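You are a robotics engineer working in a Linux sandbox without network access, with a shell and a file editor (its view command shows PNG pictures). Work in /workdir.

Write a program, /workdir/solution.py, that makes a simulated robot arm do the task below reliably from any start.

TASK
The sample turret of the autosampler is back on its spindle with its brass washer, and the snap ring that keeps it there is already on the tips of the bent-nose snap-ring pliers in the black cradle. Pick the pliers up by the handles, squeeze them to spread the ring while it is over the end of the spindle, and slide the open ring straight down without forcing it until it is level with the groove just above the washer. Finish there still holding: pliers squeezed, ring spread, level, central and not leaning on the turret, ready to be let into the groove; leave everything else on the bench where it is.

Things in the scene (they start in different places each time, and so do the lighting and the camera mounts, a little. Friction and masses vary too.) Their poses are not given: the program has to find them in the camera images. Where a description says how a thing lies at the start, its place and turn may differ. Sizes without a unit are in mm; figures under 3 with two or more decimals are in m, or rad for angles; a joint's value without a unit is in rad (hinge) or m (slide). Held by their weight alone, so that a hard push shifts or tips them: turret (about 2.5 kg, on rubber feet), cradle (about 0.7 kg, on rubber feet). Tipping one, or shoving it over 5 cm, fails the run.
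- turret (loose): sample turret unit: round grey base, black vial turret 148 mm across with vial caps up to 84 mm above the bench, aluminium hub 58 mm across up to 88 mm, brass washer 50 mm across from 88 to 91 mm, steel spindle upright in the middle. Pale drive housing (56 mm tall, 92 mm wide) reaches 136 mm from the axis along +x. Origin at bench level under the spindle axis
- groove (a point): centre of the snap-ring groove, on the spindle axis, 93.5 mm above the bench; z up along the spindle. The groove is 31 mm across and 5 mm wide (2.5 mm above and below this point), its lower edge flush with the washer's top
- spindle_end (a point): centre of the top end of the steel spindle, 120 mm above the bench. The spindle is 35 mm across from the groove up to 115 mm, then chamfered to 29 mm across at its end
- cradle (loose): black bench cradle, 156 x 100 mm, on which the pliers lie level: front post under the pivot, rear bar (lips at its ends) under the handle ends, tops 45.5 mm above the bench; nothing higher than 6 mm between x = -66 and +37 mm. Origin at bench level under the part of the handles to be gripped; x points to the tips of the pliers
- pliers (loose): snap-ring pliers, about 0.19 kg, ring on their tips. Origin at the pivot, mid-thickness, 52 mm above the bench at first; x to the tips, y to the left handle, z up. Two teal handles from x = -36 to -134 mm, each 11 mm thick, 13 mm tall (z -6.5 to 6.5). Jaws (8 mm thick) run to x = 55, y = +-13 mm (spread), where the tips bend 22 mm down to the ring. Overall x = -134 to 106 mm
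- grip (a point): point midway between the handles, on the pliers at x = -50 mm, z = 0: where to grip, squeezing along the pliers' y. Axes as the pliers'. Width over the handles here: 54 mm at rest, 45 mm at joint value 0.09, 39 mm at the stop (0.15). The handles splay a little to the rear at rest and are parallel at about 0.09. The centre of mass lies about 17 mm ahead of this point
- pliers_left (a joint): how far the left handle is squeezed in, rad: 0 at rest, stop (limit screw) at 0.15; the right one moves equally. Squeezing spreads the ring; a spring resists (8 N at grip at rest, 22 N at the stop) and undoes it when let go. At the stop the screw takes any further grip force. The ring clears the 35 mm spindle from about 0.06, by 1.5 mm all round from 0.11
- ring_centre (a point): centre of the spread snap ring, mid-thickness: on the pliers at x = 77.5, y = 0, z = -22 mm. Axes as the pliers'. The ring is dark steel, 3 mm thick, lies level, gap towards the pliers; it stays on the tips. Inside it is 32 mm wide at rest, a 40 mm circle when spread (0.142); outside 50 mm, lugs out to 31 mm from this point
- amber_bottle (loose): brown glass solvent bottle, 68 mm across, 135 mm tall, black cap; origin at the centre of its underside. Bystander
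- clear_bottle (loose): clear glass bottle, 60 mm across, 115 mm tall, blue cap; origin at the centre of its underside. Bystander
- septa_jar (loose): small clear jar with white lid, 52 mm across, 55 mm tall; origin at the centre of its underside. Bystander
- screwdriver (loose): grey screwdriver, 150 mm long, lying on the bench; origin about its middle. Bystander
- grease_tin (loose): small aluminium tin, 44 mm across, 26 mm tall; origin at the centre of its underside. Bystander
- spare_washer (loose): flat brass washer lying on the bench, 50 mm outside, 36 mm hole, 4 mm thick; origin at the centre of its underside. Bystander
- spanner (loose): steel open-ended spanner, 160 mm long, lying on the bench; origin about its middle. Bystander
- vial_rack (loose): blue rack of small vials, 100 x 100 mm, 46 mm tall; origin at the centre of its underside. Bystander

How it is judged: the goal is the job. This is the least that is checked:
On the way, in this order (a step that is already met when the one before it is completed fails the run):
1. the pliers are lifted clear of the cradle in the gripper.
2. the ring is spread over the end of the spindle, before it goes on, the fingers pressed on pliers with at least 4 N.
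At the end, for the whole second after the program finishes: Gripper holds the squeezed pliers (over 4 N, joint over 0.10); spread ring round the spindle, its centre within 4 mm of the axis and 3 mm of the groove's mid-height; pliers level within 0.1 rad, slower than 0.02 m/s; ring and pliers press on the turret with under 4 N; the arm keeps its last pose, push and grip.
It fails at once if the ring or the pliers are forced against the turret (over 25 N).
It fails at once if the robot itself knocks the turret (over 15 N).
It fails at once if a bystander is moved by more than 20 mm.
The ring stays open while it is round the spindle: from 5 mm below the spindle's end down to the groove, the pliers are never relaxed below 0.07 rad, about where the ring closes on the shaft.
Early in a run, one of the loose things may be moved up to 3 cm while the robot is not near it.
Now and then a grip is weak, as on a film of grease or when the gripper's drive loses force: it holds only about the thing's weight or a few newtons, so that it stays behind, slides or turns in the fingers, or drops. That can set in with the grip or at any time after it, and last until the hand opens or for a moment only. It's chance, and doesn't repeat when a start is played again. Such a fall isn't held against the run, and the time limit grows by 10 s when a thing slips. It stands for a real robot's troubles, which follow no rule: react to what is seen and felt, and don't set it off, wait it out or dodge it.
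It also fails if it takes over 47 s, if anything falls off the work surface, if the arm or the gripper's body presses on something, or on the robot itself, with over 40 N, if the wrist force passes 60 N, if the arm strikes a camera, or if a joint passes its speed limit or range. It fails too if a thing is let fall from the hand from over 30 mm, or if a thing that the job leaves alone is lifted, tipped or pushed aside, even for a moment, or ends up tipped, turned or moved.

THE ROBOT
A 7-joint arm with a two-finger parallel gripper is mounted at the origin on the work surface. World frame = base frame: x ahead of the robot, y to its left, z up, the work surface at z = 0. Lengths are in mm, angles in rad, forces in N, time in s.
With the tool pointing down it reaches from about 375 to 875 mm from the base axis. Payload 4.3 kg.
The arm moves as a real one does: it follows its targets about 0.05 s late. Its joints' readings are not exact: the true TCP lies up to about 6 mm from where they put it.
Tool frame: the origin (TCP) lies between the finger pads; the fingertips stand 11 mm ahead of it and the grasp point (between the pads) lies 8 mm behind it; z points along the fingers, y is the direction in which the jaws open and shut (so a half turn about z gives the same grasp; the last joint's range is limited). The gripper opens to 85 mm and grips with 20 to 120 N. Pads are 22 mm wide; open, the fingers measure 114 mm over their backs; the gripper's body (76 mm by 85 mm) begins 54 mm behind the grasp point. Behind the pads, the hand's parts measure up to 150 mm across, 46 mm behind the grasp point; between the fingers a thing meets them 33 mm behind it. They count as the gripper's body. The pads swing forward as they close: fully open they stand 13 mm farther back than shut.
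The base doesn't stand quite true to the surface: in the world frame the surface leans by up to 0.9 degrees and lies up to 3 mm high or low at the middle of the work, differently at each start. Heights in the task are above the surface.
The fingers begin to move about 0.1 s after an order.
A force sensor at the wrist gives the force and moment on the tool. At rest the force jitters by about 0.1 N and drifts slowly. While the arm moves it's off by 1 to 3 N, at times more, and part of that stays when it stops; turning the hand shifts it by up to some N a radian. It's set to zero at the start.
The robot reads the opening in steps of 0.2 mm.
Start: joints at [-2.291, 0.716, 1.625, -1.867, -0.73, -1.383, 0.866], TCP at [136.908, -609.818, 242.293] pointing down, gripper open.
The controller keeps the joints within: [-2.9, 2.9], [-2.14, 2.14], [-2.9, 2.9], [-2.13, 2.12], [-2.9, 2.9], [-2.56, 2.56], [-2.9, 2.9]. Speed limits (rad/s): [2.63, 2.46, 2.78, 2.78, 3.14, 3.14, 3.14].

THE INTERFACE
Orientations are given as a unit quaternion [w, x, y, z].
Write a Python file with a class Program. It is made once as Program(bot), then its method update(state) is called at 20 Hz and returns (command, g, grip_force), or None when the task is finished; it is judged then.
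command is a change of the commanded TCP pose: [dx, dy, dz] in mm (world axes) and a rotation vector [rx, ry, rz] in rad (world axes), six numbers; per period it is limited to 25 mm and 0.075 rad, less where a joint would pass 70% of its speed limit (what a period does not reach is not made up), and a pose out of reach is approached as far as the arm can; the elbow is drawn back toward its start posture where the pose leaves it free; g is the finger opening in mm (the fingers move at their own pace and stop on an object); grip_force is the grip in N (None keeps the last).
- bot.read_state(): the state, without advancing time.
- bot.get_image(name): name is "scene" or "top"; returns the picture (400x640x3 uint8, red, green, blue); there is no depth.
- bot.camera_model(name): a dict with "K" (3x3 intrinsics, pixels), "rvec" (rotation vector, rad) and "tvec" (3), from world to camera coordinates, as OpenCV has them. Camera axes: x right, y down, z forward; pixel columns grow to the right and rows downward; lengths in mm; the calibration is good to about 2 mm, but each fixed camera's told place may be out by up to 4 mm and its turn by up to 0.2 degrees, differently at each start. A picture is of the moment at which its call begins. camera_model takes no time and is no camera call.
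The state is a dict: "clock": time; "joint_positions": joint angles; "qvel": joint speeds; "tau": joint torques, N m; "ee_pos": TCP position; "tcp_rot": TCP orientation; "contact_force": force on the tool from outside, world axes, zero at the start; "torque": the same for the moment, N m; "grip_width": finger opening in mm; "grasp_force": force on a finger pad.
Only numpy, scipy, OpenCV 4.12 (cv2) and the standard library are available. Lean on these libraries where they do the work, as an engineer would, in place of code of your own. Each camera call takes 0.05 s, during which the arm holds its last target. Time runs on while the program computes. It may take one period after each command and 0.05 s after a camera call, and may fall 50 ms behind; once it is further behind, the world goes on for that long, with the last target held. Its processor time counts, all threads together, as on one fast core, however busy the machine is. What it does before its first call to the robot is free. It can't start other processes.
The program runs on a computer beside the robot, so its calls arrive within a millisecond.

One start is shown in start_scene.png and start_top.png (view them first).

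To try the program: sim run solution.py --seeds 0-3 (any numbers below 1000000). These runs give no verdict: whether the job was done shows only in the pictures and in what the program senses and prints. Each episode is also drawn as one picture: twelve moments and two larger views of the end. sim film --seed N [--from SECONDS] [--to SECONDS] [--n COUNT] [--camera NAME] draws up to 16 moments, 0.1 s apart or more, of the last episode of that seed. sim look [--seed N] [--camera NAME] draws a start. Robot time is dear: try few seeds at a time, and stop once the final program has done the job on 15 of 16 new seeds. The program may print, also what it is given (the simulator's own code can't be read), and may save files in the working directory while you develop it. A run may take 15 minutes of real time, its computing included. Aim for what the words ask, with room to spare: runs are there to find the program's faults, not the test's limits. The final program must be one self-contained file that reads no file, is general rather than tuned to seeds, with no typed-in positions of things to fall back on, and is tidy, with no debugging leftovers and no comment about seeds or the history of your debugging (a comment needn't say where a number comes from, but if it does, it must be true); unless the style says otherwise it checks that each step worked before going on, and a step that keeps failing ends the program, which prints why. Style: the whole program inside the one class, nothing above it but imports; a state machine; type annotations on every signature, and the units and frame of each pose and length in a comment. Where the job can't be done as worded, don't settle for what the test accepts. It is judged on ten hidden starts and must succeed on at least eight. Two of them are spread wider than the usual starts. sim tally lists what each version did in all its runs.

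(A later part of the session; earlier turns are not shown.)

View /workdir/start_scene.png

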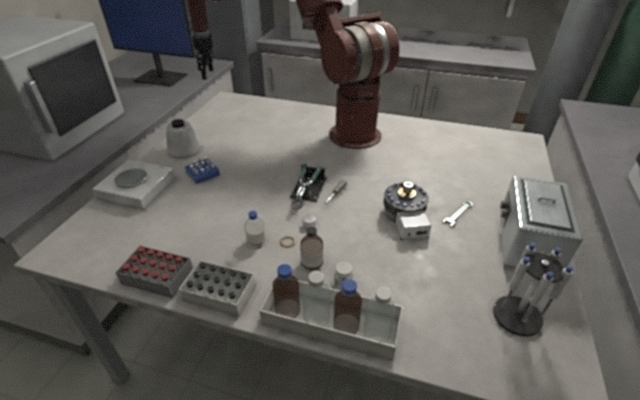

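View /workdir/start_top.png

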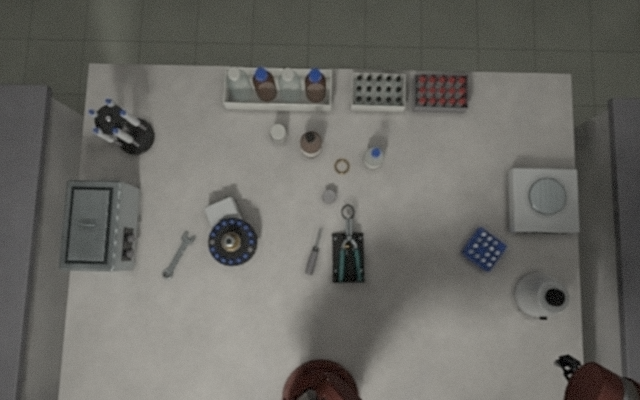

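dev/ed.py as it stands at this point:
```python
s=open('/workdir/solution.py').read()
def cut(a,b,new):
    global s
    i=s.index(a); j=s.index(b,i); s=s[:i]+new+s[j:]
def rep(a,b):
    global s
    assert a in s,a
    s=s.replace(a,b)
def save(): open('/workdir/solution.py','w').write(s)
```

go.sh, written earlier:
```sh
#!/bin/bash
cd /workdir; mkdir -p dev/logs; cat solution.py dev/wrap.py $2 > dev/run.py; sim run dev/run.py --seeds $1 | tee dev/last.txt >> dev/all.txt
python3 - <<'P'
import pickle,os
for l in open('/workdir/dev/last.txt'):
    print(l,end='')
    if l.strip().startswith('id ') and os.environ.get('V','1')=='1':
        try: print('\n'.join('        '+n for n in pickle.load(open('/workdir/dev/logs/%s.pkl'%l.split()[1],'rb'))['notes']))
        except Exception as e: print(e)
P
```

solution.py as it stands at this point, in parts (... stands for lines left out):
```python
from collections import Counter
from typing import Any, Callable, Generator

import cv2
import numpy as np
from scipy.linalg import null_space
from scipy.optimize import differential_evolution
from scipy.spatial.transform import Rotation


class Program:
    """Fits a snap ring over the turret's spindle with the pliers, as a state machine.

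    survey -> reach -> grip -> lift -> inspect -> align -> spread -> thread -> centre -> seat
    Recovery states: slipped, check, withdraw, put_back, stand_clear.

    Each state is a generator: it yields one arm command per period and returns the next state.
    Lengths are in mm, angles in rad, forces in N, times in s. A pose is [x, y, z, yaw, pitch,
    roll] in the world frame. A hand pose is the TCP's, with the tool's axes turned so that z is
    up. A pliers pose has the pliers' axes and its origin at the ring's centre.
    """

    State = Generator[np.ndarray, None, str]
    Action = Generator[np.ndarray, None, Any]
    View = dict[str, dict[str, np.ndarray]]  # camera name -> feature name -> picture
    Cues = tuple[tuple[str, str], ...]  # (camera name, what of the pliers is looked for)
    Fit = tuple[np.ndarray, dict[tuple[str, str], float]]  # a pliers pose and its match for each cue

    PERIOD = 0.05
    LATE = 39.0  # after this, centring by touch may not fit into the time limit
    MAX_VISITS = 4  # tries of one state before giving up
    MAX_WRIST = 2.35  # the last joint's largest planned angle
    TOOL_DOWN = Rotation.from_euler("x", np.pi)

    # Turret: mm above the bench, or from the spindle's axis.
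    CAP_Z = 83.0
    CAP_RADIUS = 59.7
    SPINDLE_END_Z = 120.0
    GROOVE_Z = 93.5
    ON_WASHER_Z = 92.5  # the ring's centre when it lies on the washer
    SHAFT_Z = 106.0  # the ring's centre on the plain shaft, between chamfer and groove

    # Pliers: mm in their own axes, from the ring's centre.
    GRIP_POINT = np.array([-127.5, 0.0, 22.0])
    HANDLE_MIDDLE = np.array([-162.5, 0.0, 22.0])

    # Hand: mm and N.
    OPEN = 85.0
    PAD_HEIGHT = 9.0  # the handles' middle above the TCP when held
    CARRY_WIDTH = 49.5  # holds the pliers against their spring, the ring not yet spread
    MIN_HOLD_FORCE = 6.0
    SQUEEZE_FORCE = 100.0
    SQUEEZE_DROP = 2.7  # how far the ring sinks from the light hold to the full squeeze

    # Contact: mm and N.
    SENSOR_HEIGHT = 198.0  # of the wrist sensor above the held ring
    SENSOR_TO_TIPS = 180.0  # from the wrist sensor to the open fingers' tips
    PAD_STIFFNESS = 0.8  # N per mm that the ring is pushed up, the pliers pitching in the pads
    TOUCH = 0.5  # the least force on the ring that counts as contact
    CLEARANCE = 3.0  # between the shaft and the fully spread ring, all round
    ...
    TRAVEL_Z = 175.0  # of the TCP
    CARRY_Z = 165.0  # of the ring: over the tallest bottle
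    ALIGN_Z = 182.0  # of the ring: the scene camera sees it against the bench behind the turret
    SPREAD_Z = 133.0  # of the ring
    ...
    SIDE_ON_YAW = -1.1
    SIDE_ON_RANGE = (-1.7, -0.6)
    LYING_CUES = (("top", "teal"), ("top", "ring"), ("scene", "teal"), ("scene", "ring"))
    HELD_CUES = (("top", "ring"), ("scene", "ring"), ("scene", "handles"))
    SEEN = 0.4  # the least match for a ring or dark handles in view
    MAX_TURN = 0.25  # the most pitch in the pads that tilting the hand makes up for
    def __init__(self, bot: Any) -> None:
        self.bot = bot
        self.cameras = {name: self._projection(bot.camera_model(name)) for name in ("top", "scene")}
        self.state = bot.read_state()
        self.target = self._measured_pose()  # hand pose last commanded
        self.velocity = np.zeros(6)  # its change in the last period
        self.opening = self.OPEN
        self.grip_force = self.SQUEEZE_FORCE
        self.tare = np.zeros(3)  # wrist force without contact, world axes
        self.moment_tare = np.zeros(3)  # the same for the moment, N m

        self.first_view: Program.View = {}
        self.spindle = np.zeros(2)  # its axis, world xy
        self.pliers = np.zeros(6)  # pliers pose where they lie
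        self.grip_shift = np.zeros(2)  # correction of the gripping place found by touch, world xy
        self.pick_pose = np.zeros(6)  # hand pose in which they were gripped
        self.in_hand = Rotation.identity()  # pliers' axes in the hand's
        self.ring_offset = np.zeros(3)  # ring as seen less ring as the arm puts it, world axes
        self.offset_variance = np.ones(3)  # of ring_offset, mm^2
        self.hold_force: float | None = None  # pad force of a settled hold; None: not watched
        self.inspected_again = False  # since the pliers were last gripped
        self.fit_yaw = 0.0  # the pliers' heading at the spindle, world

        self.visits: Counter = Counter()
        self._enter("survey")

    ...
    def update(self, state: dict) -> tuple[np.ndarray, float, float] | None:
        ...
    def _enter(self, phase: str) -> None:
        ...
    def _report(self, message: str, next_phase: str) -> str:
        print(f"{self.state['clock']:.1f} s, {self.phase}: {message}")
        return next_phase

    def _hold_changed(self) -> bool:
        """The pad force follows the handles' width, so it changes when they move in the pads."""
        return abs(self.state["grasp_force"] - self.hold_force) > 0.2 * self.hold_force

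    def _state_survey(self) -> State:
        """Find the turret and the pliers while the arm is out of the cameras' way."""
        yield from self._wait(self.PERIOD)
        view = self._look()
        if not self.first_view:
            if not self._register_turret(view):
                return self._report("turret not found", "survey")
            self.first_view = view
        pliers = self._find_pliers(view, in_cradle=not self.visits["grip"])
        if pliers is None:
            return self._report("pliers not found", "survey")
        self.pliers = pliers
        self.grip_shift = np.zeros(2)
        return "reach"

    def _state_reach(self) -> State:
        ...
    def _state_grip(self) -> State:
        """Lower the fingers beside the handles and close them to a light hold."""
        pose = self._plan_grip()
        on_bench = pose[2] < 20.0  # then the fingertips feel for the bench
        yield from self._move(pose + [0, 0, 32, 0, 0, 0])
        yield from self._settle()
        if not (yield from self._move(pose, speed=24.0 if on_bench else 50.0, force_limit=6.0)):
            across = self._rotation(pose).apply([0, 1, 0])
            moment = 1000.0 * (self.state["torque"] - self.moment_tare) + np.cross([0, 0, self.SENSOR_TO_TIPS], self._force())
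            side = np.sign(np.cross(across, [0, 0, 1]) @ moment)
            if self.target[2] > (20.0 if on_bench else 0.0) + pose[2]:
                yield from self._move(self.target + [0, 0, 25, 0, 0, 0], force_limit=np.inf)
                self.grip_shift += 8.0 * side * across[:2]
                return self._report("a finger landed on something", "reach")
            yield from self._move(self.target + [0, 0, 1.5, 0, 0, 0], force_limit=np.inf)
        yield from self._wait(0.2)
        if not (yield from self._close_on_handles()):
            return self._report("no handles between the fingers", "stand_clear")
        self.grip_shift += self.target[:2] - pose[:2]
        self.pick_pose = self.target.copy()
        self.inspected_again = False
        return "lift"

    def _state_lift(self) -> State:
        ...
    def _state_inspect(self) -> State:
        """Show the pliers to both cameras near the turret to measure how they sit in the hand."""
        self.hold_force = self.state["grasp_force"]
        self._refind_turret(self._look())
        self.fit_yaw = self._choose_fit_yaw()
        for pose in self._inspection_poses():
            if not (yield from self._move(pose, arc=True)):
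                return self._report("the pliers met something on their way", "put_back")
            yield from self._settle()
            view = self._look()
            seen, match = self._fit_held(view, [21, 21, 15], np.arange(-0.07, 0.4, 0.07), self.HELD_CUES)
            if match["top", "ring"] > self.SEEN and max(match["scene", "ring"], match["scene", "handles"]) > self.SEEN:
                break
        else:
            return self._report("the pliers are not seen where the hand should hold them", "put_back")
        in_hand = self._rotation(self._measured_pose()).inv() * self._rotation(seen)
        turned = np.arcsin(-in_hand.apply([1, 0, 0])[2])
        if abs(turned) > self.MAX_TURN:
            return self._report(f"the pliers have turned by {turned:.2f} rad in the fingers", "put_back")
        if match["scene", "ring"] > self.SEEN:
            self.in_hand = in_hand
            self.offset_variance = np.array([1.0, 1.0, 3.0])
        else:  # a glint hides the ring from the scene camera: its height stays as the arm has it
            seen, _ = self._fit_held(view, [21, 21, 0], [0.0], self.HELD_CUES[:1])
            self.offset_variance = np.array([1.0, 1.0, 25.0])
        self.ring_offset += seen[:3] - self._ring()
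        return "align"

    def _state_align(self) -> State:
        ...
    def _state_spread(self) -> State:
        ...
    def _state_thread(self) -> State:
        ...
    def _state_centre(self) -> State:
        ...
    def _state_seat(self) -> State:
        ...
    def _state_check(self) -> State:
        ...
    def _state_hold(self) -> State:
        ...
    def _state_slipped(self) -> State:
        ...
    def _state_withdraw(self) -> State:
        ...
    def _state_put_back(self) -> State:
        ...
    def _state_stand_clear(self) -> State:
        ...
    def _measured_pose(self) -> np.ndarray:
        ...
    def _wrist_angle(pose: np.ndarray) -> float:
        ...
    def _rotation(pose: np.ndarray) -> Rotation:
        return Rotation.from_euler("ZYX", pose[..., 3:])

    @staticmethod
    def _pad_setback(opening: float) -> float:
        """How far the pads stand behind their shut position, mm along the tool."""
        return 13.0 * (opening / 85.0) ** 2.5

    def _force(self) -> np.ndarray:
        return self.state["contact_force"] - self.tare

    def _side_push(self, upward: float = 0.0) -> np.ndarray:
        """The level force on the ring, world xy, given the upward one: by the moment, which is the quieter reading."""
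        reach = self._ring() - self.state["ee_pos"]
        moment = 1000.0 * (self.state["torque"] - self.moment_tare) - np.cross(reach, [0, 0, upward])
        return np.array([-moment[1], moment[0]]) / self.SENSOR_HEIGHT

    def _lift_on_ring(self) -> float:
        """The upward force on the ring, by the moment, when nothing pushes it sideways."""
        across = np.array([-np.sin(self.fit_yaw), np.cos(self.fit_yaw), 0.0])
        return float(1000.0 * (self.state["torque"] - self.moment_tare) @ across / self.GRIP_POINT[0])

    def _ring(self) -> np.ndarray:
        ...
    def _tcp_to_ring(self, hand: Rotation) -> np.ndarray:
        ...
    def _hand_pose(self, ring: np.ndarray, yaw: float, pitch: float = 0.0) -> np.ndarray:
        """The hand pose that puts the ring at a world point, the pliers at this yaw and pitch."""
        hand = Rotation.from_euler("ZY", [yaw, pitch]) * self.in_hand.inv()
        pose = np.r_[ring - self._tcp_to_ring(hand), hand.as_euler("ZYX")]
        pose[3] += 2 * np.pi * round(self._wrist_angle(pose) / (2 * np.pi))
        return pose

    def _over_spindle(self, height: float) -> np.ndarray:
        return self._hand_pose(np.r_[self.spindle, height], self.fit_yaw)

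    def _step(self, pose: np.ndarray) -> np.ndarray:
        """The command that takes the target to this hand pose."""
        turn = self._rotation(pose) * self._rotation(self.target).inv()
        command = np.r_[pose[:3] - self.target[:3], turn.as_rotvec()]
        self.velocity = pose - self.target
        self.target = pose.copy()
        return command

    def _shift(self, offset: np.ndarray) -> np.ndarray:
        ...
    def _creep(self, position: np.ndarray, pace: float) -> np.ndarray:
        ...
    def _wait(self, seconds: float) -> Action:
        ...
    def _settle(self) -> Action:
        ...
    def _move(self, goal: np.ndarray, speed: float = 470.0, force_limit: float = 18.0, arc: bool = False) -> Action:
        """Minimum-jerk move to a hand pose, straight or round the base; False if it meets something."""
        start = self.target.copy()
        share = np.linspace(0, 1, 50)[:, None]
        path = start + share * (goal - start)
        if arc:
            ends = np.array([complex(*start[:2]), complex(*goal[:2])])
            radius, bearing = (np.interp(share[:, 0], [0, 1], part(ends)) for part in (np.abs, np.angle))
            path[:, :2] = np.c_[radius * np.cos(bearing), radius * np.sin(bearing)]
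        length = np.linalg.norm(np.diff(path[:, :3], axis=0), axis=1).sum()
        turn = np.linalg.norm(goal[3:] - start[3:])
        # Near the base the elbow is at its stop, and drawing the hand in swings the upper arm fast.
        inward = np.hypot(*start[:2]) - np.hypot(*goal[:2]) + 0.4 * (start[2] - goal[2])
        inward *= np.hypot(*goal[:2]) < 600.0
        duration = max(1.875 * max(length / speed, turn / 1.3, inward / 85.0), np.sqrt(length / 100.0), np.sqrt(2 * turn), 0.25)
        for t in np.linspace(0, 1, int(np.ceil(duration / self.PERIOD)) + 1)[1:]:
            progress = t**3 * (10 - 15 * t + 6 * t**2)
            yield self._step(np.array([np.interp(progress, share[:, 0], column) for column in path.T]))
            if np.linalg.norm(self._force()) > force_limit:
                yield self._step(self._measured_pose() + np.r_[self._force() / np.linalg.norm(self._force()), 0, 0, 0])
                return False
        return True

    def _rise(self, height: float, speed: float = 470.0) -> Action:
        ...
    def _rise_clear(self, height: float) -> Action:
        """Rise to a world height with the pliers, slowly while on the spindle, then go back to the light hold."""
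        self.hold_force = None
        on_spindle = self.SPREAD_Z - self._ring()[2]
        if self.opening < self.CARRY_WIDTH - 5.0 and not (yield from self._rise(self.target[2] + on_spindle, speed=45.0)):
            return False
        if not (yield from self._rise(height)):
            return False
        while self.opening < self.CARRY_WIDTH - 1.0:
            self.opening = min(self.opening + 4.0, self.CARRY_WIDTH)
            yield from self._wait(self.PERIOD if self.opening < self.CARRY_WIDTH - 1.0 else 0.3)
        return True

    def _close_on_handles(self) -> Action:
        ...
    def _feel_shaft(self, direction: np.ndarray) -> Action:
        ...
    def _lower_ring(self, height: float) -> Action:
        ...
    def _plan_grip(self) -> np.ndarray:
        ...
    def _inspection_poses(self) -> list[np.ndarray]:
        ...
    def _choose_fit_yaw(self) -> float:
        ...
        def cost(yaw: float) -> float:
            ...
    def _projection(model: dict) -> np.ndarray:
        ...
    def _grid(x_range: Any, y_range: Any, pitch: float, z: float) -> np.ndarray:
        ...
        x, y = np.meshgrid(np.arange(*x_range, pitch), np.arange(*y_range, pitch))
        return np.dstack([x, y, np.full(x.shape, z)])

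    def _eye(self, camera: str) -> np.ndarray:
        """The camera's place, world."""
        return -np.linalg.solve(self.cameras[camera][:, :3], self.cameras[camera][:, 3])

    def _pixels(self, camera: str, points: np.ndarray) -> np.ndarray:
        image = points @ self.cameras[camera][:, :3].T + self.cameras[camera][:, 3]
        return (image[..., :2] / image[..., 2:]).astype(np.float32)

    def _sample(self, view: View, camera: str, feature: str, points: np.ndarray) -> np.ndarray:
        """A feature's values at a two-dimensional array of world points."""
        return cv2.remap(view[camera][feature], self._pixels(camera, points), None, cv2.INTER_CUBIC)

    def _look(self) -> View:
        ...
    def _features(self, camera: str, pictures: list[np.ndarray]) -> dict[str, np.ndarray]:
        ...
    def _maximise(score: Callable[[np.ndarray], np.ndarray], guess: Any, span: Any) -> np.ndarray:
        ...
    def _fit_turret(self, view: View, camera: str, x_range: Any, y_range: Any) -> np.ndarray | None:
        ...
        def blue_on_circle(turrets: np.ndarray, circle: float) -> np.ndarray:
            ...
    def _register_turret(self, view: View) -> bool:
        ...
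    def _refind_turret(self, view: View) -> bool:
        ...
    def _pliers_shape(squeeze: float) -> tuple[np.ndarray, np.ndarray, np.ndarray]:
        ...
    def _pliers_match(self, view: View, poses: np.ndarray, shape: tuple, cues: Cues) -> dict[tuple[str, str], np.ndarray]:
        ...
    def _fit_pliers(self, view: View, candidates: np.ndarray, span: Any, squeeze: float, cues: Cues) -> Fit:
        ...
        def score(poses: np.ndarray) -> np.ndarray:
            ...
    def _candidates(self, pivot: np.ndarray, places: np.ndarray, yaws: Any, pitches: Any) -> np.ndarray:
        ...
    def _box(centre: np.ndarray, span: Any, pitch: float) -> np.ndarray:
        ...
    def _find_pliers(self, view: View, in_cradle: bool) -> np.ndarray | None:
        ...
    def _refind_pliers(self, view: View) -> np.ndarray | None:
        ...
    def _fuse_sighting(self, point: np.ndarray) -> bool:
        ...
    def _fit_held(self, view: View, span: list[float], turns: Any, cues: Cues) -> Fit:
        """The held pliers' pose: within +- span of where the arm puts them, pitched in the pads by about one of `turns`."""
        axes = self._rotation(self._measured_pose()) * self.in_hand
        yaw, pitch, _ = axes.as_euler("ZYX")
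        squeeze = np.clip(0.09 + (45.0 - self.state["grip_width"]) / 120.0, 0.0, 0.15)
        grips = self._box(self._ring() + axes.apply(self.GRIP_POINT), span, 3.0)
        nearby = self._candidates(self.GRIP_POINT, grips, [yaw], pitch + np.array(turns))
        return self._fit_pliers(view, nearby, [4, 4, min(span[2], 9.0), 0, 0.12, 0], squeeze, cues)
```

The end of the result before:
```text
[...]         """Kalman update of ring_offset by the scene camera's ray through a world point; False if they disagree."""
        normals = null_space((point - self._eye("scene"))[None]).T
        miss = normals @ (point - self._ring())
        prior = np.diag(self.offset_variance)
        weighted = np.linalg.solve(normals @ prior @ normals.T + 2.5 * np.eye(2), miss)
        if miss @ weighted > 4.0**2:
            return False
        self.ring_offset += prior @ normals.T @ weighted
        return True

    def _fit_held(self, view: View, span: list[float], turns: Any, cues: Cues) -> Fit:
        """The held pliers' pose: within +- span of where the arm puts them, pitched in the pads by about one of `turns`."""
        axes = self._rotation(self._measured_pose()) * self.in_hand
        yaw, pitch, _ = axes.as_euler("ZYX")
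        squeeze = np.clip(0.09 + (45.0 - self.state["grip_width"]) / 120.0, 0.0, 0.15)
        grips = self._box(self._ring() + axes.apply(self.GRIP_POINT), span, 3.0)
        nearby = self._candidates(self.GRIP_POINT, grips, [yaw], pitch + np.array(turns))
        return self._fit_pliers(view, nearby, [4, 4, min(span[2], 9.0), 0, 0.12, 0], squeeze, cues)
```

```bash
cd /workdir; python3 - <<'E'
import sys,re; sys.path.insert(0,'dev')
from ed import *
import ed
rep("[4, 4, min(span[2], 9.0), 0, 0.12, 0]","np.r_[np.minimum(span, [4, 4, 9]), 0, 0.12, 0]")
rep("[21, 21, 15]","[24, 24, 15]"); rep("[21, 21, 0]","[24, 24, 0]")
rep('''            moment = 1000.0 * (self.state["torque"] - self.moment_tare) + np.cross([0, 0, self.SENSOR_TO_TIPS], self._force())
            side = np.sign(np.cross(across, [0, 0, 1]) @ moment)
''','''            side = np.sign(np.cross(across, [0, 0, 1]) @ self.bump_moment)
''')
rep('''> force_limit:
                yield self._step(self._measured_pose() + np.r_[self._force() / np.linalg.norm(self._force()), 0, 0, 0])
''','''> force_limit:
                force = self._force()
                self.bump_moment = self._moment() + np.cross([0, 0, self.SENSOR_TO_TIPS], force)
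                yield self._step(self._measured_pose() + np.r_[force / np.linalg.norm(force), 0, 0, 0])
''')
rep('''    def _side_push''','''    def _moment(self) -> np.ndarray:
        """The contact's moment about the wrist sensor, N mm, world axes."""
        return 1000.0 * (self.state["torque"] - self.moment_tare)

    def _side_push''')
rep('''1000.0 * (self.state["torque"] - self.moment_tare) - np.cross''','''self._moment() - np.cross''')
rep('''1000.0 * (self.state["torque"] - self.moment_tare) @ across''','''self._moment() @ across''')
rep('''    def _force(self) -> np.ndarray:
''','''    def _force(self) -> np.ndarray:
        """The contact's force, world axes."""
''')
rep('''moment, N m
''','''moment, N m
        self.bump_moment = np.zeros(3)  # about the fingertips when a move was last stopped, N mm, world axes
''')
rep("the ring not yet spread","the ring too narrow for the spindle")
rep('''    survey -> reach -> grip -> lift -> inspect -> align -> spread -> thread -> centre -> seat
''','''    survey -> reach -> grip -> lift -> inspect -> align -> spread -> thread -> centre -> seat -> hold
''')
rep("    PERIOD = 0.05\n    LATE = 39.0  #","    PERIOD = 0.05  # s\n    LATE = 39.0  # s;")
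rep("OPEN = 85.0","OPEN = 85.0  # finger opening")
ed.s=re.sub(r'(x_range|y_range|guess|span|yaws|pitches|turns): Any',r'\1: ArrayLike',ed.s)
rep("from scipy.linalg","from numpy.typing import ArrayLike\nfrom scipy.linalg")
rep("def _step(self, pose","def _step(self, pose")
rep('''    def _over_spindle(self, height: float) -> np.ndarray:
''','''    def _over_spindle(self, height: float) -> np.ndarray:
        """The hand pose that holds the ring level on the spindle's axis, at this height above the bench."""
''')
rep('''    def _pixels(self, camera: str, points: np.ndarray) -> np.ndarray:
''','''    def _pixels(self, camera: str, points: np.ndarray) -> np.ndarray:
        """The pixel (column, row) of each world point."""
''')
rep("        self.first_view: Program.View = {}","        self.first_view: Program.View = {}  # the bench before the arm came over it")
save()
E
awk 'length>120{print FNR": "$0}' solution.py; sed -n 296,480p solution.py
```

```bash
cd /workdir; cat > dev/inj.py <<E

Logged = Program
class Program(Logged):
    n=0
    def _find_pliers(s,*a,**k):
        p=super()._find_pliers(*a,**k); s.bad=True; return p
    def _plan_grip(s):
        p=super()._plan_grip(); p[:3]+=s._rotation(p).apply([0,-15,0]); return p
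    def update(s,st):
        r=super().update(st)
        if s.n or s.phase=='inspect': s.n+=1
        if r is not None and 12<s.n<=24: r=(r[0],54.4 if s.n%4 in(1,2) else 52.5,r[2])
        return r
E
dev/go.sh 7 dev/inj.py | grep -v -e printed | cut -c1-200
```

```text
374:         yield from self._move(np.array([560.0 * np.cos(bearing), 560.0 * np.sin(bearing), 240.0, bearing, 0, 0]), arc=True)
486:         duration = max(1.875 * max(length / speed, turn / 1.3, inward / 85.0), np.sqrt(length / 100.0), np.sqrt(2 * turn), 0.25)
507:         if self.opening < self.CARRY_WIDTH - 5.0 and not (yield from self._rise(self.target[2] + on_spindle, speed=45.0)):
584:         """Two hand poses, best first, that hold the ring near the turret with plain bench behind it in both pictures."""
688:             points = np.dstack([x + circle * np.cos(angle), y + circle * np.sin(angle), np.full(angle.shape, self.CAP_Z)])
735:     def _pliers_match(self, view: View, poses: np.ndarray, shape: tuple, cues: Cues) -> dict[tuple[str, str], np.ndarray]:
741:             values = self._sample(view, camera, "teal" if cue == "teal" else "grey", points[cue] @ axes + poses[:, None, :3])
782:         headings = self._candidates(self.HANDLE_MIDDLE, self._box(middle, [6, 6, 0], 3.0), np.arange(-np.pi, np.pi, 0.03), [0.0])
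817:         """The held pliers' pose: within +- span of where the arm puts them, pitched in the pads by about one of `turns`."""
    def _state_check(self) -> State:
        """Go by the cameras' height of the groove, and look whether the pliers lie level there."""
        yield from self._move(self._over_spindle(self.GROOVE_Z), speed=15.0)
        yield from self._wait(0.3)
        seen, match = self._fit_held(self._look(), [0, 0, 0], [0.0], self.HELD_CUES[2:])
        if match["scene", "handles"] < self.SEEN or abs(seen[4]) > 0.08:
            return self._report("the pliers are not level", "withdraw")
        return "hold"

    def _state_hold(self) -> State:
        """Come to rest at the groove's height and check that the ring is there and free."""
        pose = self._over_spindle(self.GROOVE_Z)
        tolerance = np.array([0.9, 0.9, 0.5]) * (1.0 if self.visits["hold"] == 1 else 1.6)  # the joints stick
        good = 0
        for _ in range(36):
            yield self._creep(pose[:3], 1.0)
            placed = np.all(abs(self.state["ee_pos"] - pose[:3]) < tolerance)
            push = self._side_push()
            good = good + 1 if placed and np.linalg.norm(push) < 0.8 * self.TOUCH else 0
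            if good == 6:
                return self._report("the ring is held spread, level with the groove", "done")
        if np.linalg.norm(push) > 0.8 * self.TOUCH:
            self.ring_offset -= np.r_[0.6 * push / np.linalg.norm(push), 0.3]
        self.target = self._measured_pose()
        return self._report("the ring is not yet in place and free", "hold")

    def _state_slipped(self) -> State:
        """Brake, and feel whether the pliers are still in the fingers."""
        while np.linalg.norm(self.velocity[:3]) > 1.0:
            yield self._step(self.target + 0.75 * self.velocity)
        yield from self._wait(0.4)
        force = self.state["grasp_force"]
        if force < 1.0:
            if np.linalg.norm(self.target[:2] - self.pick_pose[:2]) < 25.0:
                return self._report("the pliers stayed behind", "reach")
            return self._report("the pliers have dropped", "stand_clear")
        squeezed = self.opening < self.CARRY_WIDTH - 5.0
        if squeezed and self._ring()[2] < self.SPINDLE_END_Z:
            if self.state["grip_width"] > 43.0:
                return self._report("the grip has let the ring close on the spindle", "failed")
            self.hold_force = force
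            return self._report("the grip has changed, but the ring is still spread", "thread")
        if force < self.MIN_HOLD_FORCE or squeezed:
            return self._report("the grip is weak", "put_back")
        return self._report("the pliers have moved in the fingers", "withdraw")

    def _state_withdraw(self) -> State:
        """Rise clear of the turret, and only then ease the squeeze."""
        if not (yield from self._rise_clear(self.TRAVEL_Z)):
            return self._report("the pliers are caught on the turret", "failed")
        return "inspect" if self.state["grasp_force"] > self.MIN_HOLD_FORCE else "slipped"

    def _state_put_back(self) -> State:
        """Lay the pliers where they were taken from, for a fresh grip.

        The hand comes down backwards, so that a drooping nose lands ahead of the cradle and is levelled.
        """
        ahead = (self._rotation(self.pick_pose) * self.in_hand).apply([1.0, 0.0, 0.0]) * [1, 1, 0]
        if not (yield from self._rise_clear(self.TRAVEL_Z + 40.0)):
            return self._report("the pliers are caught", "failed")
        yield from self._move(self.pick_pose + np.r_[60.0 * ahead + [0, 0, 150], 0, 0, 0], arc=True)
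        if self.state["grasp_force"] < 1.0:
            return self._report("the pliers have dropped", "stand_clear")
        yield from self._move(self.pick_pose + np.r_[60.0 * ahead + [0, 0, 85], 0, 0, 0])
        yield from self._move(self.pick_pose, speed=130.0, force_limit=10.0)
        yield from self._wait(0.2)
        if self.target[2] > self.pick_pose[2] + 20.0:
            return self._report("the pliers cannot be laid down", "put_back")
        for self.opening in np.linspace(self.opening, 75.0, 8):
            yield self._step(self.target)
        return "reach"

    def _state_stand_clear(self) -> State:
        """Swing the empty hand aside, so that both cameras see where it was."""
        self.opening = self.OPEN
        yield from self._wait(0.3)
        yield from self._rise(self.TRAVEL_Z)
        bearing = max(np.arctan2(self.target[1], self.target[0]) - 0.75, -1.3)
        yield from self._move(np.array([560.0 * np.cos(bearing), 560.0 * np.sin(bearing), 240.0, bearing, 0, 0]), arc=True)
        return "survey"

    # ------------------------------------------------------------------ motion

    def _measured_pose(self) -> np.ndarray:
        """The hand pose by the joints' readings, its yaw unwrapped along the last joint."""
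        tool = Rotation.from_quat(self.state["tcp_rot"], scalar_first=True)
        pose = np.r_[self.state["ee_pos"], (tool * self.TOOL_DOWN).as_euler("ZYX")]
        pose[3] += 2 * np.pi * round((self._wrist_angle(pose) - self.state["joint_positions"][6]) / (2 * np.pi))
        return pose

    @staticmethod
    def _wrist_angle(pose: np.ndarray) -> float:
        """The last joint's angle in a hand pose, to about 0.3 rad."""
        return 0.7 + np.arctan2(pose[1], pose[0]) - pose[3]

    @staticmethod
    def _rotation(pose: np.ndarray) -> Rotation:
        return Rotation.from_euler("ZYX", pose[..., 3:])

    @staticmethod
    def _pad_setback(opening: float) -> float:
        """How far the pads stand behind their shut position, mm along the tool."""
        return 13.0 * (opening / 85.0) ** 2.5

    def _force(self) -> np.ndarray:
        """The contact's force, world axes."""
        return self.state["contact_force"] - self.tare

    def _moment(self) -> np.ndarray:
        """The contact's moment about the wrist sensor, N mm, world axes."""
        return 1000.0 * (self.state["torque"] - self.moment_tare)

    def _side_push(self, upward: float = 0.0) -> np.ndarray:
        """The level force on the ring, world xy, given the upward one: by the moment, which is the quieter reading."""
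        reach = self._ring() - self.state["ee_pos"]
        moment = self._moment() - np.cross(reach, [0, 0, upward])
        return np.array([-moment[1], moment[0]]) / self.SENSOR_HEIGHT

    def _lift_on_ring(self) -> float:
        """The upward force on the ring, by the moment, when nothing pushes it sideways."""
        across = np.array([-np.sin(self.fit_yaw), np.cos(self.fit_yaw), 0.0])
        return float(self._moment() @ across / self.GRIP_POINT[0])

    def _ring(self) -> np.ndarray:
        """The held ring's centre now, world."""
        pose = self._measured_pose()
        return pose[:3] + self._tcp_to_ring(self._rotation(pose))

    def _tcp_to_ring(self, hand: Rotation) -> np.ndarray:
        """From the TCP to the held ring's centre, world axes."""
        return hand.apply([0, 0, self.PAD_HEIGHT] - self.in_hand.apply(self.GRIP_POINT)) + self.ring_offset

    def _hand_pose(self, ring: np.ndarray, yaw: float, pitch: float = 0.0) -> np.ndarray:
        """The hand pose that puts the ring at a world point, the pliers at this yaw and pitch."""
        hand = Rotation.from_euler("ZY", [yaw, pitch]) * self.in_hand.inv()
        pose = np.r_[ring - self._tcp_to_ring(hand), hand.as_euler("ZYX")]
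        pose[3] += 2 * np.pi * round(self._wrist_angle(pose) / (2 * np.pi))
        return pose

    def _over_spindle(self, height: float) -> np.ndarray:
        """The hand pose that holds the ring level on the spindle's axis, at this height above the bench."""
        return self._hand_pose(np.r_[self.spindle, height], self.fit_yaw)

    def _step(self, pose: np.ndarray) -> np.ndarray:
        """The command that takes the target to this hand pose."""
        turn = self._rotation(pose) * self._rotation(self.target).inv()
        command = np.r_[pose[:3] - self.target[:3], turn.as_rotvec()]
        self.velocity = pose - self.target
        self.target = pose.copy()
        return command

    def _shift(self, offset: np.ndarray) -> np.ndarray:
        """The command that shifts the target, world axes."""
        return self._step(self.target + np.r_[offset, 0, 0, 0])

    def _creep(self, position: np.ndarray, pace: float) -> np.ndarray:
        """The command that takes the target toward a world position by at most `pace` mm."""
        offset = position - self.target[:3]
        return self._shift(offset * pace / max(np.linalg.norm(offset), pace))

    def _wait(self, seconds: float) -> Action:
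        for _ in range(round(seconds / self.PERIOD)):
            yield self._step(self.target)

    def _settle(self) -> Action:
        """Wait for the arm to stand still, then take its pose as the target and tare the force."""
        recent = []
        for _ in range(25):
            yield self._step(self.target)
            recent = recent[-3:] + [np.r_[self.state["ee_pos"], self.state["contact_force"], self.state["torque"]]]
            if len(recent) == 4 and np.ptp(recent, axis=0)[:3].max() < 0.25:
                break
        if np.linalg.norm(self.state["ee_pos"] - self.target[:3]) > 2.5:
            self.target = self._measured_pose()
        _, self.tare, self.moment_tare = np.split(np.mean(recent, axis=0), 3)

    def _move(self, goal: np.ndarray, speed: float = 470.0, force_limit: float = 18.0, arc: bool = False) -> Action:
        """Minimum-jerk move to a hand pose, straight or round the base; False if it meets something."""
        start = self.target.copy()
        share = np.linspace(0, 1, 50)[:, None]
        path = start + share * (goal - start)
        if arc:
            ends = np.array([complex(*start[:2]), complex(*goal[:2])])
            radius, bearing = (np.interp(share[:, 0], [0, 1], part(ends)) for part in (np.abs, np.angle))
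            path[:, :2] = np.c_[radius * np.cos(bearing), radius * np.sin(bearing)]
```

```text
seed 7: ran (33.64 s, 0.84 s of it while the program computed)
  peaks (forces smoothed over 0.04 s; joint_speed as a share of its limit): {'wrist_N': 34.39, 'joint_speed': 0.39}
    id 223828_24598
        0.00 -> survey w 85.4 f 0.0 off [0. 0. 0.] ring [ 164.73 -734.01  228.81] sp [0. 0.] yaw 0.00
        0.25   fit [647.38 218.88  30.  ] [-1.38  0.    0.  ] d [647.38 218.88  30.  ] [1.02 1.07]
        0.25   fit [646.34 217.67  36.12] [-1.63  0.    0.  ] d [646.34 217.67  36.12] [1.02 1.06 0.61 1.08]
        0.25 -> reach w 84.9 f 0.0 off [0. 0. 0.] ring [ 164.74 -734.02  228.83] sp [ 569.03 -196.51] yaw 0.00
        4.73   fit [646.93 217.63  36.12] [-1.95  0.    0.  ] d [ 0.59 -0.04  0.  ] [0.64 1.08]
        4.73 -> grip w 84.9 f 0.0 off [0. 0. 0.] ring [646.39 201.97 162.34] sp [ 569.03 -196.51] yaw 0.00
        7.56 -> reach w 84.9 f 0.0 off [0. 0. 0.] ring [649.16 203.24  76.31] sp [ 569.03 -196.51] yaw 0.00
        9.11   fit [645.12 215.    36.12] [-0.29  0.    0.  ] d [-1.22 -2.66  0.  ] [0.64 0.97]
        9.11 -> grip w 84.9 f 0.0 off [0. 0. 0.] ring [648.28 213.34 166.18] sp [ 569.03 -196.51] yaw 0.00
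        14.28 -> lift w 49.6 f 11.2 off [0. 0. 0.] ring [645.27 215.67  37.17] sp [ 569.03 -196.51] yaw 0.00
        15.43 -> inspect w 49.6 f 11.2 off [0. 0. 0.] ring [646.15 214.31 164.38] sp [ 569.03 -196.51] yaw 0.00
        16.46 -> slipped w 54.1 f 7.7 off [0. 0. 0.] ring [649.11 104.36 160.84] sp [ 555.45 -203.71] yaw -1.10
        17.26 -> withdraw w 49.6 f 11.2 off [0. 0. 0.] ring [644.84  48.06 164.16] sp [ 555.45 -203.71] yaw -1.10
        17.26 -> inspect w 49.6 f 11.2 off [0. 0. 0.] ring [644.84  48.06 164.16] sp [ 555.45 -203.71] yaw -1.10
        19.38   fit [610.29 -50.49 157.34] [-109.98    5.8     0.  ] d [-0.77 -0.97 -8.16] [1.1  0.93 0.72]
        19.38 -> align w 49.6 f 11.1 off [-0.05 -2.28 -0.78] ring [610.29 -50.49 157.34] sp [ 555.95 -203.37] yaw -1.10
        21.38   fit [ 554.   -204.24  182.98] [-110.11   -0.18    0.  ] d [-1.56  0.24 -0.  ] [0.82 0.6 ]
        21.38 -> spread w 49.6 f 11.2 off [-0.23 -2.08 -0.42] ring [ 555.37 -204.29  183.34] sp [ 555.7  -203.55] yaw -1.10
        23.57 -> thread w 35.7 f 101.4 off [-0.23 -2.08 -3.12] ring [ 555.66 -204.12  130.84] sp [ 555.7  -203.55] yaw -1.10
        26.02 -> centre w 35.7 f 101.5 off [-0.23 -2.08 -3.12] ring [ 555.5  -203.22  106.58] sp [ 555.7  -203.55] yaw -1.10
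        29.02 -> seat w 35.7 f 101.4 off [ 0.89 -2.3  -3.12] ring [ 554.67 -203.36  105.69] sp [ 555.7  -203.55] yaw -1.10
        31.07 -> hold w 35.7 f 101.5 off [ 0.89 -2.3  -2.49] ring [ 556.86 -203.32   91.75] sp [ 555.7  -203.55] yaw -1.10
        32.08 -> done w 35.7 f 101.3 off [ 0.89 -2.3  -2.49] ring [ 555.91 -203.39   93.62] sp [ 555.7  -203.55] yaw -1.10
        32.27   fit [ 555.86 -203.42   93.66] [-110.03   -1.01    0.  ] d [ 0.  0. -0.] [0.67]
    7.6 s, grip: a finger landed on something
    17.3 s, slipped: the pliers have moved in the fingers
    32.1 s, hold: the ring is held spread, level with the groove
seed 7 drawn, picture: /workdir/pics/film_35_7.png
1 run
```

```bash
cd /workdir; python3 - <<'E'
import sys,re; sys.path.insert(0,'dev')
from ed import *
rep("24.0 if on_bench else 50.0","24.0 if on_bench else 40.0")
rep('''"""Wait for the arm to stand still, then take its pose as the target and tare the force."""''','''"""Wait for the arm to stand still and tare the wrist sensor; a target it missed becomes its pose."""''')
rep('''        yield from self._move(np.array([560.0 * np.cos(bearing), 560.0 * np.sin(bearing), 240.0, bearing, 0, 0]), arc=True)
''','''        aside = np.array([560.0 * np.cos(bearing), 560.0 * np.sin(bearing), 240.0, bearing, 0, 0])  # hand pose
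        yield from self._move(aside, arc=True)
''')
rep('''        duration = max(1.875 * max(length / speed, turn / 1.3, inward / 85.0), np.sqrt(length / 100.0), np.sqrt(2 * turn), 0.25)
''','''        for_speed = 1.875 * max(length / speed, turn / 1.3, inward / 85.0)
        for_acceleration = np.sqrt(max(length / 100.0, 2 * turn))
        duration = max(for_speed, for_acceleration, 0.25)
''')
rep('''        on_spindle = self.SPREAD_Z - self._ring()[2]
        if self.opening < self.CARRY_WIDTH - 5.0 and not (yield from self._rise(self.target[2] + on_spindle, speed=45.0)):
''','''        off_spindle = self.target[2] + self.SPREAD_Z - self._ring()[2]
        if self._squeezing() and not (yield from self._rise(off_spindle, speed=45.0)):
''')
rep('''        squeezed = self.opening < self.CARRY_WIDTH - 5.0
        if squeezed and''','''        if self._squeezing() and''')
rep("or squeezed:","or self._squeezing():")
rep('''    def _state_survey''','''    def _squeezing(self) -> bool:
        return self.opening < self.CARRY_WIDTH - 5.0

    def _state_survey''')
rep("Two hand poses, best first, that hold the ring near the turret with plain bench behind it in both pictures.","Two hand poses, best first, with the ring near the turret and plain bench behind it in both pictures.")
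rep('''            points = np.dstack([x + circle * np.cos(angle), y + circle * np.sin(angle), np.full(angle.shape, self.CAP_Z)])
''','''            height = np.full(angle.shape, self.CAP_Z)
            points = np.dstack([x + circle * np.cos(angle), y + circle * np.sin(angle), height])
''')
rep("shape: tuple, cues: Cues) -> dict[tuple[str, str], np.ndarray]:","shape: tuple, cues: Cues) -> dict[Cue, np.ndarray]:")
rep('''    Cues = tuple[tuple[str, str], ...]  # (camera name, what of the pliers is looked for)
    Fit = tuple[np.ndarray, dict[tuple[str, str], float]]''','''    Cue = tuple[str, str]  # camera name, and what of the pliers is looked for
    Cues = tuple[Cue, ...]
    Fit = tuple[np.ndarray, dict[Cue, float]]''')
rep('''            values = self._sample(view, camera, "teal" if cue == "teal" else "grey", points[cue] @ axes + poses[:, None, :3])
''','''            placed = points[cue] @ axes + poses[:, None, :3]
            values = self._sample(view, camera, "teal" if cue == "teal" else "grey", placed)
''')
rep('''        headings = self._candidates(self.HANDLE_MIDDLE, self._box(middle, [6, 6, 0], 3.0), np.arange(-np.pi, np.pi, 0.03), [0.0])
''','''        yaws = np.arange(-np.pi, np.pi, 0.03)
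        headings = self._candidates(self.HANDLE_MIDDLE, self._box(middle, [6, 6, 0], 3.0), yaws, [0.0])
''')
rep("The held pliers' pose: within +- span of where the arm puts them, pitched in the pads by about one of `turns`.","The held pliers' pose: within +- span of where the arm puts them, pitched by about one of `turns`.")
save()
E
cat > dev/inj.py <<E

Logged = Program
class Program(Logged):
    n=0
    def update(s,st):
        r=super().update(st)
        if s.n or s.phase=='inspect': s.n+=1
        if r is not None and 24<s.n<=27: r=(r[0],54.6,r[2])
        return r
E
dev/go.sh 7 dev/inj.py | grep -v -e printed | cut -c1-200
```

```text
seed 7: ran (29.4 s, 0.75 s of it while the program computed)
  peaks (forces smoothed over 0.04 s; joint_speed as a share of its limit): {'wrist_N': 6.81, 'joint_speed': 0.41}
    id 223937_26645
        0.00 -> survey w 85.4 f 0.0 off [0. 0. 0.] ring [ 164.73 -734.01  228.81] sp [0. 0.] yaw 0.00
        0.25   fit [647.38 218.88  30.  ] [-1.38  0.    0.  ] d [647.38 218.88  30.  ] [1.02 1.07]
        0.25   fit [646.34 217.67  36.12] [-1.63  0.    0.  ] d [646.34 217.67  36.12] [1.02 1.06 0.61 1.08]
        0.25 -> reach w 84.9 f 0.0 off [0. 0. 0.] ring [ 164.74 -734.02  228.83] sp [ 569.03 -196.51] yaw 0.00
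        4.82   fit [647.27 217.88  36.12] [-1.85  0.    0.  ] d [0.92 0.21 0.  ] [0.64 1.1 ]
        4.82 -> grip w 84.9 f 0.0 off [0. 0. 0.] ring [646.59 217.1  162.28] sp [ 569.03 -196.51] yaw 0.00
        10.33 -> lift w 49.6 f 11.1 off [0. 0. 0.] ring [646.74 219.93  37.14] sp [ 569.03 -196.51] yaw 0.00
        11.48 -> inspect w 49.6 f 11.1 off [0. 0. 0.] ring [647.07 221.19 164.45] sp [ 569.03 -196.51] yaw 0.00
        13.11 -> slipped w 54.3 f 7.6 off [0. 0. 0.] ring [612.35 -42.87 163.55] sp [ 555.5  -203.48] yaw -1.10
        13.71 -> withdraw w 49.6 f 11.0 off [0. 0. 0.] ring [608.86 -52.23 165.34] sp [ 555.5  -203.48] yaw -1.10
        13.71 -> inspect w 49.6 f 11.0 off [0. 0. 0.] ring [608.86 -52.23 165.34] sp [ 555.5  -203.48] yaw -1.10
        14.62   fit [612.38 -50.52 149.43] [-110.28   13.95    0.  ] d [  2.48   0.36 -16.09] [1.11 0.92 0.7 ]
        14.62 -> align w 49.6 f 11.0 off [ 4.42 -3.47  1.44] ring [612.38 -50.52 149.43] sp [ 555.96 -203.39] yaw -1.10
        17.03   fit [ 553.02 -201.99  181.71] [-109.89   -0.33    0.  ] d [-2.04  1.25 -0.  ] [0.8  0.55]
        17.03 -> spread w 49.6 f 11.1 off [ 4.09 -2.99  1.8 ] ring [ 554.73 -202.75  182.07] sp [ 555.81 -203.6 ] yaw -1.10
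        19.29 -> thread w 35.5 f 100.4 off [ 4.09 -2.99 -0.9 ] ring [ 555.85 -204.02  130.85] sp [ 555.81 -203.6 ] yaw -1.10
        21.74 -> centre w 35.5 f 100.4 off [ 4.09 -2.99 -0.9 ] ring [ 555.65 -203.44  106.65] sp [ 555.81 -203.6 ] yaw -1.10
        24.64 -> seat w 35.5 f 100.5 off [ 5.81 -3.09 -0.9 ] ring [ 556.51 -203.8   106.5 ] sp [ 555.81 -203.6 ] yaw -1.10
        26.74 -> hold w 35.5 f 100.6 off [ 5.81 -3.09  0.39] ring [ 555.93 -203.44   91.66] sp [ 555.81 -203.6 ] yaw -1.10
        27.84 -> done w 35.5 f 100.3 off [ 5.81 -3.09  0.39] ring [ 555.18 -203.53   93.3 ] sp [ 555.81 -203.6 ] yaw -1.10
        28.04   fit [ 555.17 -203.58   93.31] [-110.02   -1.26    0.  ] d [ 0.02  0.01 -0.  ] [0.65]
    13.7 s, slipped: the pliers have moved in the fingers
    27.8 s, hold: the ring is held spread, level with the groove
seed 7 drawn, picture: /workdir/pics/film_36_7.png
1 run
```

```bash
cd /workdir; sed -i 's/24<s.n<=27/24<s.n<=30/; s/54.6/54.55/' dev/inj.py; dev/go.sh 7 dev/inj.py | grep -v -e printed | cut -c1-200
```

```text
seed 7: ran (46.08 s, 1.02 s of it while the program computed)
  peaks (forces smoothed over 0.04 s; joint_speed as a share of its limit): {'wrist_N': 11.95, 'joint_speed': 0.41}
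    id 224030_28495
        0.00 -> survey w 85.4 f 0.0 off [0. 0. 0.] ring [ 164.73 -734.01  228.81] sp [0. 0.] yaw 0.00
        0.25   fit [647.38 218.88  30.  ] [-1.38  0.    0.  ] d [647.38 218.88  30.  ] [1.02 1.07]
        0.25   fit [646.34 217.67  36.12] [-1.63  0.    0.  ] d [646.34 217.67  36.12] [1.02 1.06 0.61 1.08]
        0.25 -> reach w 84.9 f 0.0 off [0. 0. 0.] ring [ 164.74 -734.02  228.83] sp [ 569.03 -196.51] yaw 0.00
        4.78   fit [647.11 217.76  36.12] [-1.83  0.    0.  ] d [0.77 0.1  0.  ] [0.63 1.1 ]
        4.78 -> grip w 84.9 f 0.0 off [0. 0. 0.] ring [646.59 217.1  162.28] sp [ 569.03 -196.51] yaw 0.00
        10.28 -> lift w 49.6 f 11.1 off [0. 0. 0.] ring [646.62 220.32  37.09] sp [ 569.03 -196.51] yaw 0.00
        11.43 -> inspect w 49.6 f 11.1 off [0. 0. 0.] ring [647.13 221.31 164.49] sp [ 569.03 -196.51] yaw 0.00
        13.06 -> slipped w 54.1 f 7.6 off [0. 0. 0.] ring [612.24 -42.88 163.49] sp [ 555.61 -203.45] yaw -1.10
        13.66 -> withdraw w 49.6 f 10.9 off [0. 0. 0.] ring [608.85 -52.23 165.33] sp [ 555.61 -203.45] yaw -1.10
        13.66 -> inspect w 49.6 f 10.9 off [0. 0. 0.] ring [608.85 -52.23 165.33] sp [ 555.61 -203.45] yaw -1.10
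        14.57   fit [608.55 -44.46 130.7 ] [-110.28   27.86    0.  ] d [ -1.34   6.42 -34.81] [1.12 0.94 0.65]
        14.57 -> put_back w 49.6 f 10.9 off [0. 0. 0.] ring [609.89 -50.88 165.51] sp [ 555.91 -203.52] yaw -1.10
        20.31 -> reach w 67.5 f 0.0 off [0. 0. 0.] ring [647.03 219.82  37.57] sp [ 555.91 -203.52] yaw -1.10
        22.01   fit [648.25 220.03  36.12] [1. 0. 0.] d [1.9  2.37 0.  ] [0.65 1.02]
        22.01 -> grip w 84.9 f 0.0 off [0. 0. 0.] ring [648.1  221.78 165.96] sp [ 555.91 -203.52] yaw -1.10
        27.52 -> lift w 49.6 f 11.0 off [0. 0. 0.] ring [646.44 221.73  37.04] sp [ 555.91 -203.52] yaw -1.10
        28.67 -> inspect w 49.6 f 11.0 off [0. 0. 0.] ring [647.42 222.21 164.51] sp [ 555.91 -203.52] yaw -1.10
        31.08   fit [614.84 -53.64 164.35] [-110.08    3.21    0.  ] d [ 4.95 -3.52 -1.  ] [1.11 0.9  0.7 ]
        31.08 -> align w 49.6 f 11.0 off [ 5.29 -4.22  3.08] ring [614.84 -53.64 164.35] sp [ 555.79 -203.3 ] yaw -1.10
        32.98   fit [ 553.66 -203.65  183.28] [-110.14   -0.84    0.  ] d [-2.37  0.84 -0.  ] [0.81 0.63]
        32.98 -> spread w 49.6 f 11.0 off [ 4.97 -3.8   3.57] ring [ 555.7  -204.08  183.77] sp [ 555.86 -203.31] yaw -1.10
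        35.23 -> thread w 35.5 f 100.0 off [ 4.97 -3.8   0.87] ring [ 555.87 -203.81  130.85] sp [ 555.86 -203.31] yaw -1.10
        37.68 -> centre w 35.5 f 100.0 off [ 4.97 -3.8   0.87] ring [ 556.1  -203.08  106.82] sp [ 555.86 -203.31] yaw -1.10
        41.58 -> seat w 35.5 f 100.1 off [ 6.51 -3.27  0.87] ring [ 555.79 -203.44  105.83] sp [ 555.86 -203.31] yaw -1.10
        43.38 -> hold w 35.5 f 100.2 off [ 6.51 -3.27  0.21] ring [ 556.12 -203.08   91.56] sp [ 555.86 -203.31] yaw -1.10
        44.48 -> done w 35.5 f 100.0 off [ 6.51 -3.27  0.21] ring [ 555.07 -203.13   93.15] sp [ 555.86 -203.31] yaw -1.10
        44.68   fit [ 555.06 -203.12   93.15] [-110.      0.08    0.  ] d [ 0.03  0.01 -0.  ] [0.68]
    13.7 s, slipped: the pliers have moved in the fingers
    14.6 s, inspect: the pliers have turned by 0.28 rad in the fingers
    44.5 s, hold: the ring is held spread, level with the groove
seed 7 drawn, picture: /workdir/pics/film_37_7.png
1 run
```

```bash
cd /workdir; sim run solution.py --seeds 100-107
```

```text
seed 100: ran (29.67 s, 0.62 s of it while the program computed)
  peaks (forces smoothed over 0.04 s; joint_speed as a share of its limit): {'wrist_N': 23.76, 'joint_speed': 0.4}
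  printed:
    28.4 s, hold: the ring is held spread, level with the groove
seed 101: ran (29.62 s, 0.57 s of it while the program computed)
  peaks (forces smoothed over 0.04 s; joint_speed as a share of its limit): {'wrist_N': 3.79, 'joint_speed': 0.52}
  printed:
    28.3 s, hold: the ring is held spread, level with the groove
seed 102: ran (28.85 s, 0.6 s of it while the program computed)
  peaks (forces smoothed over 0.04 s; joint_speed as a share of its limit): {'wrist_N': 7.34, 'joint_speed': 0.71}
  printed:
    27.6 s, hold: the ring is held spread, level with the groove
seed 103: stopped at 47.00 s: out of time (47.0 s, 1.21 s of it while the program computed)
  peaks (forces smoothed over 0.04 s; joint_speed as a share of its limit): {'wrist_N': 12.47, 'joint_speed': 0.4}
  printed:
    14.9 s, inspect: the pliers have turned by 0.43 rad in the fingers
    22.4 s, reach: pliers no longer where they were
    45.4 s, thread: no time left to centre by touch; the ring runs free on the shaft
seed 104: ran (30.63 s, 0.58 s of it while the program computed)
  peaks (forces smoothed over 0.04 s; joint_speed as a share of its limit): {'wrist_N': 3.78, 'joint_speed': 0.67}
  printed:
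    29.3 s, hold: the ring is held spread, level with the groove
seed 105: ran (27.7 s, 0.5 s of it while the program computed)
  peaks (forces smoothed over 0.04 s; joint_speed as a share of its limit): {'wrist_N': 12.05, 'joint_speed': 0.46}
  printed:
    26.4 s, hold: the ring is held spread, level with the groove
seed 106: ran (28.72 s, 0.57 s of it while the program computed)
  peaks (forces smoothed over 0.04 s; joint_speed as a share of its limit): {'wrist_N': 13.76, 'joint_speed': 0.44}
  printed:
    27.4 s, hold: the ring is held spread, level with the groove
seed 107: ran (29.37 s, 0.68 s of it while the program computed)
  peaks (forces smoothed over 0.04 s; joint_speed as a share of its limit): {'wrist_N': 4.36, 'joint_speed': 0.71}
  printed:
    28.1 s, hold: the ring is held spread, level with the groove
seed 100 drawn, picture: /workdir/pics/film_45_100.png
seed 101 drawn, picture: /workdir/pics/film_45_101.png
seed 102 drawn, picture: /workdir/pics/film_45_102.png
seed 103 drawn, picture: /workdir/pics/film_45_103.png
seed 104 drawn, picture: /workdir/pics/film_45_104.png
seed 105 drawn, picture: /workdir/pics/film_45_105.png
seed 106 drawn, picture: /workdir/pics/film_45_106.png
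seed 107 drawn, picture: /workdir/pics/film_45_107.png
8 run
```

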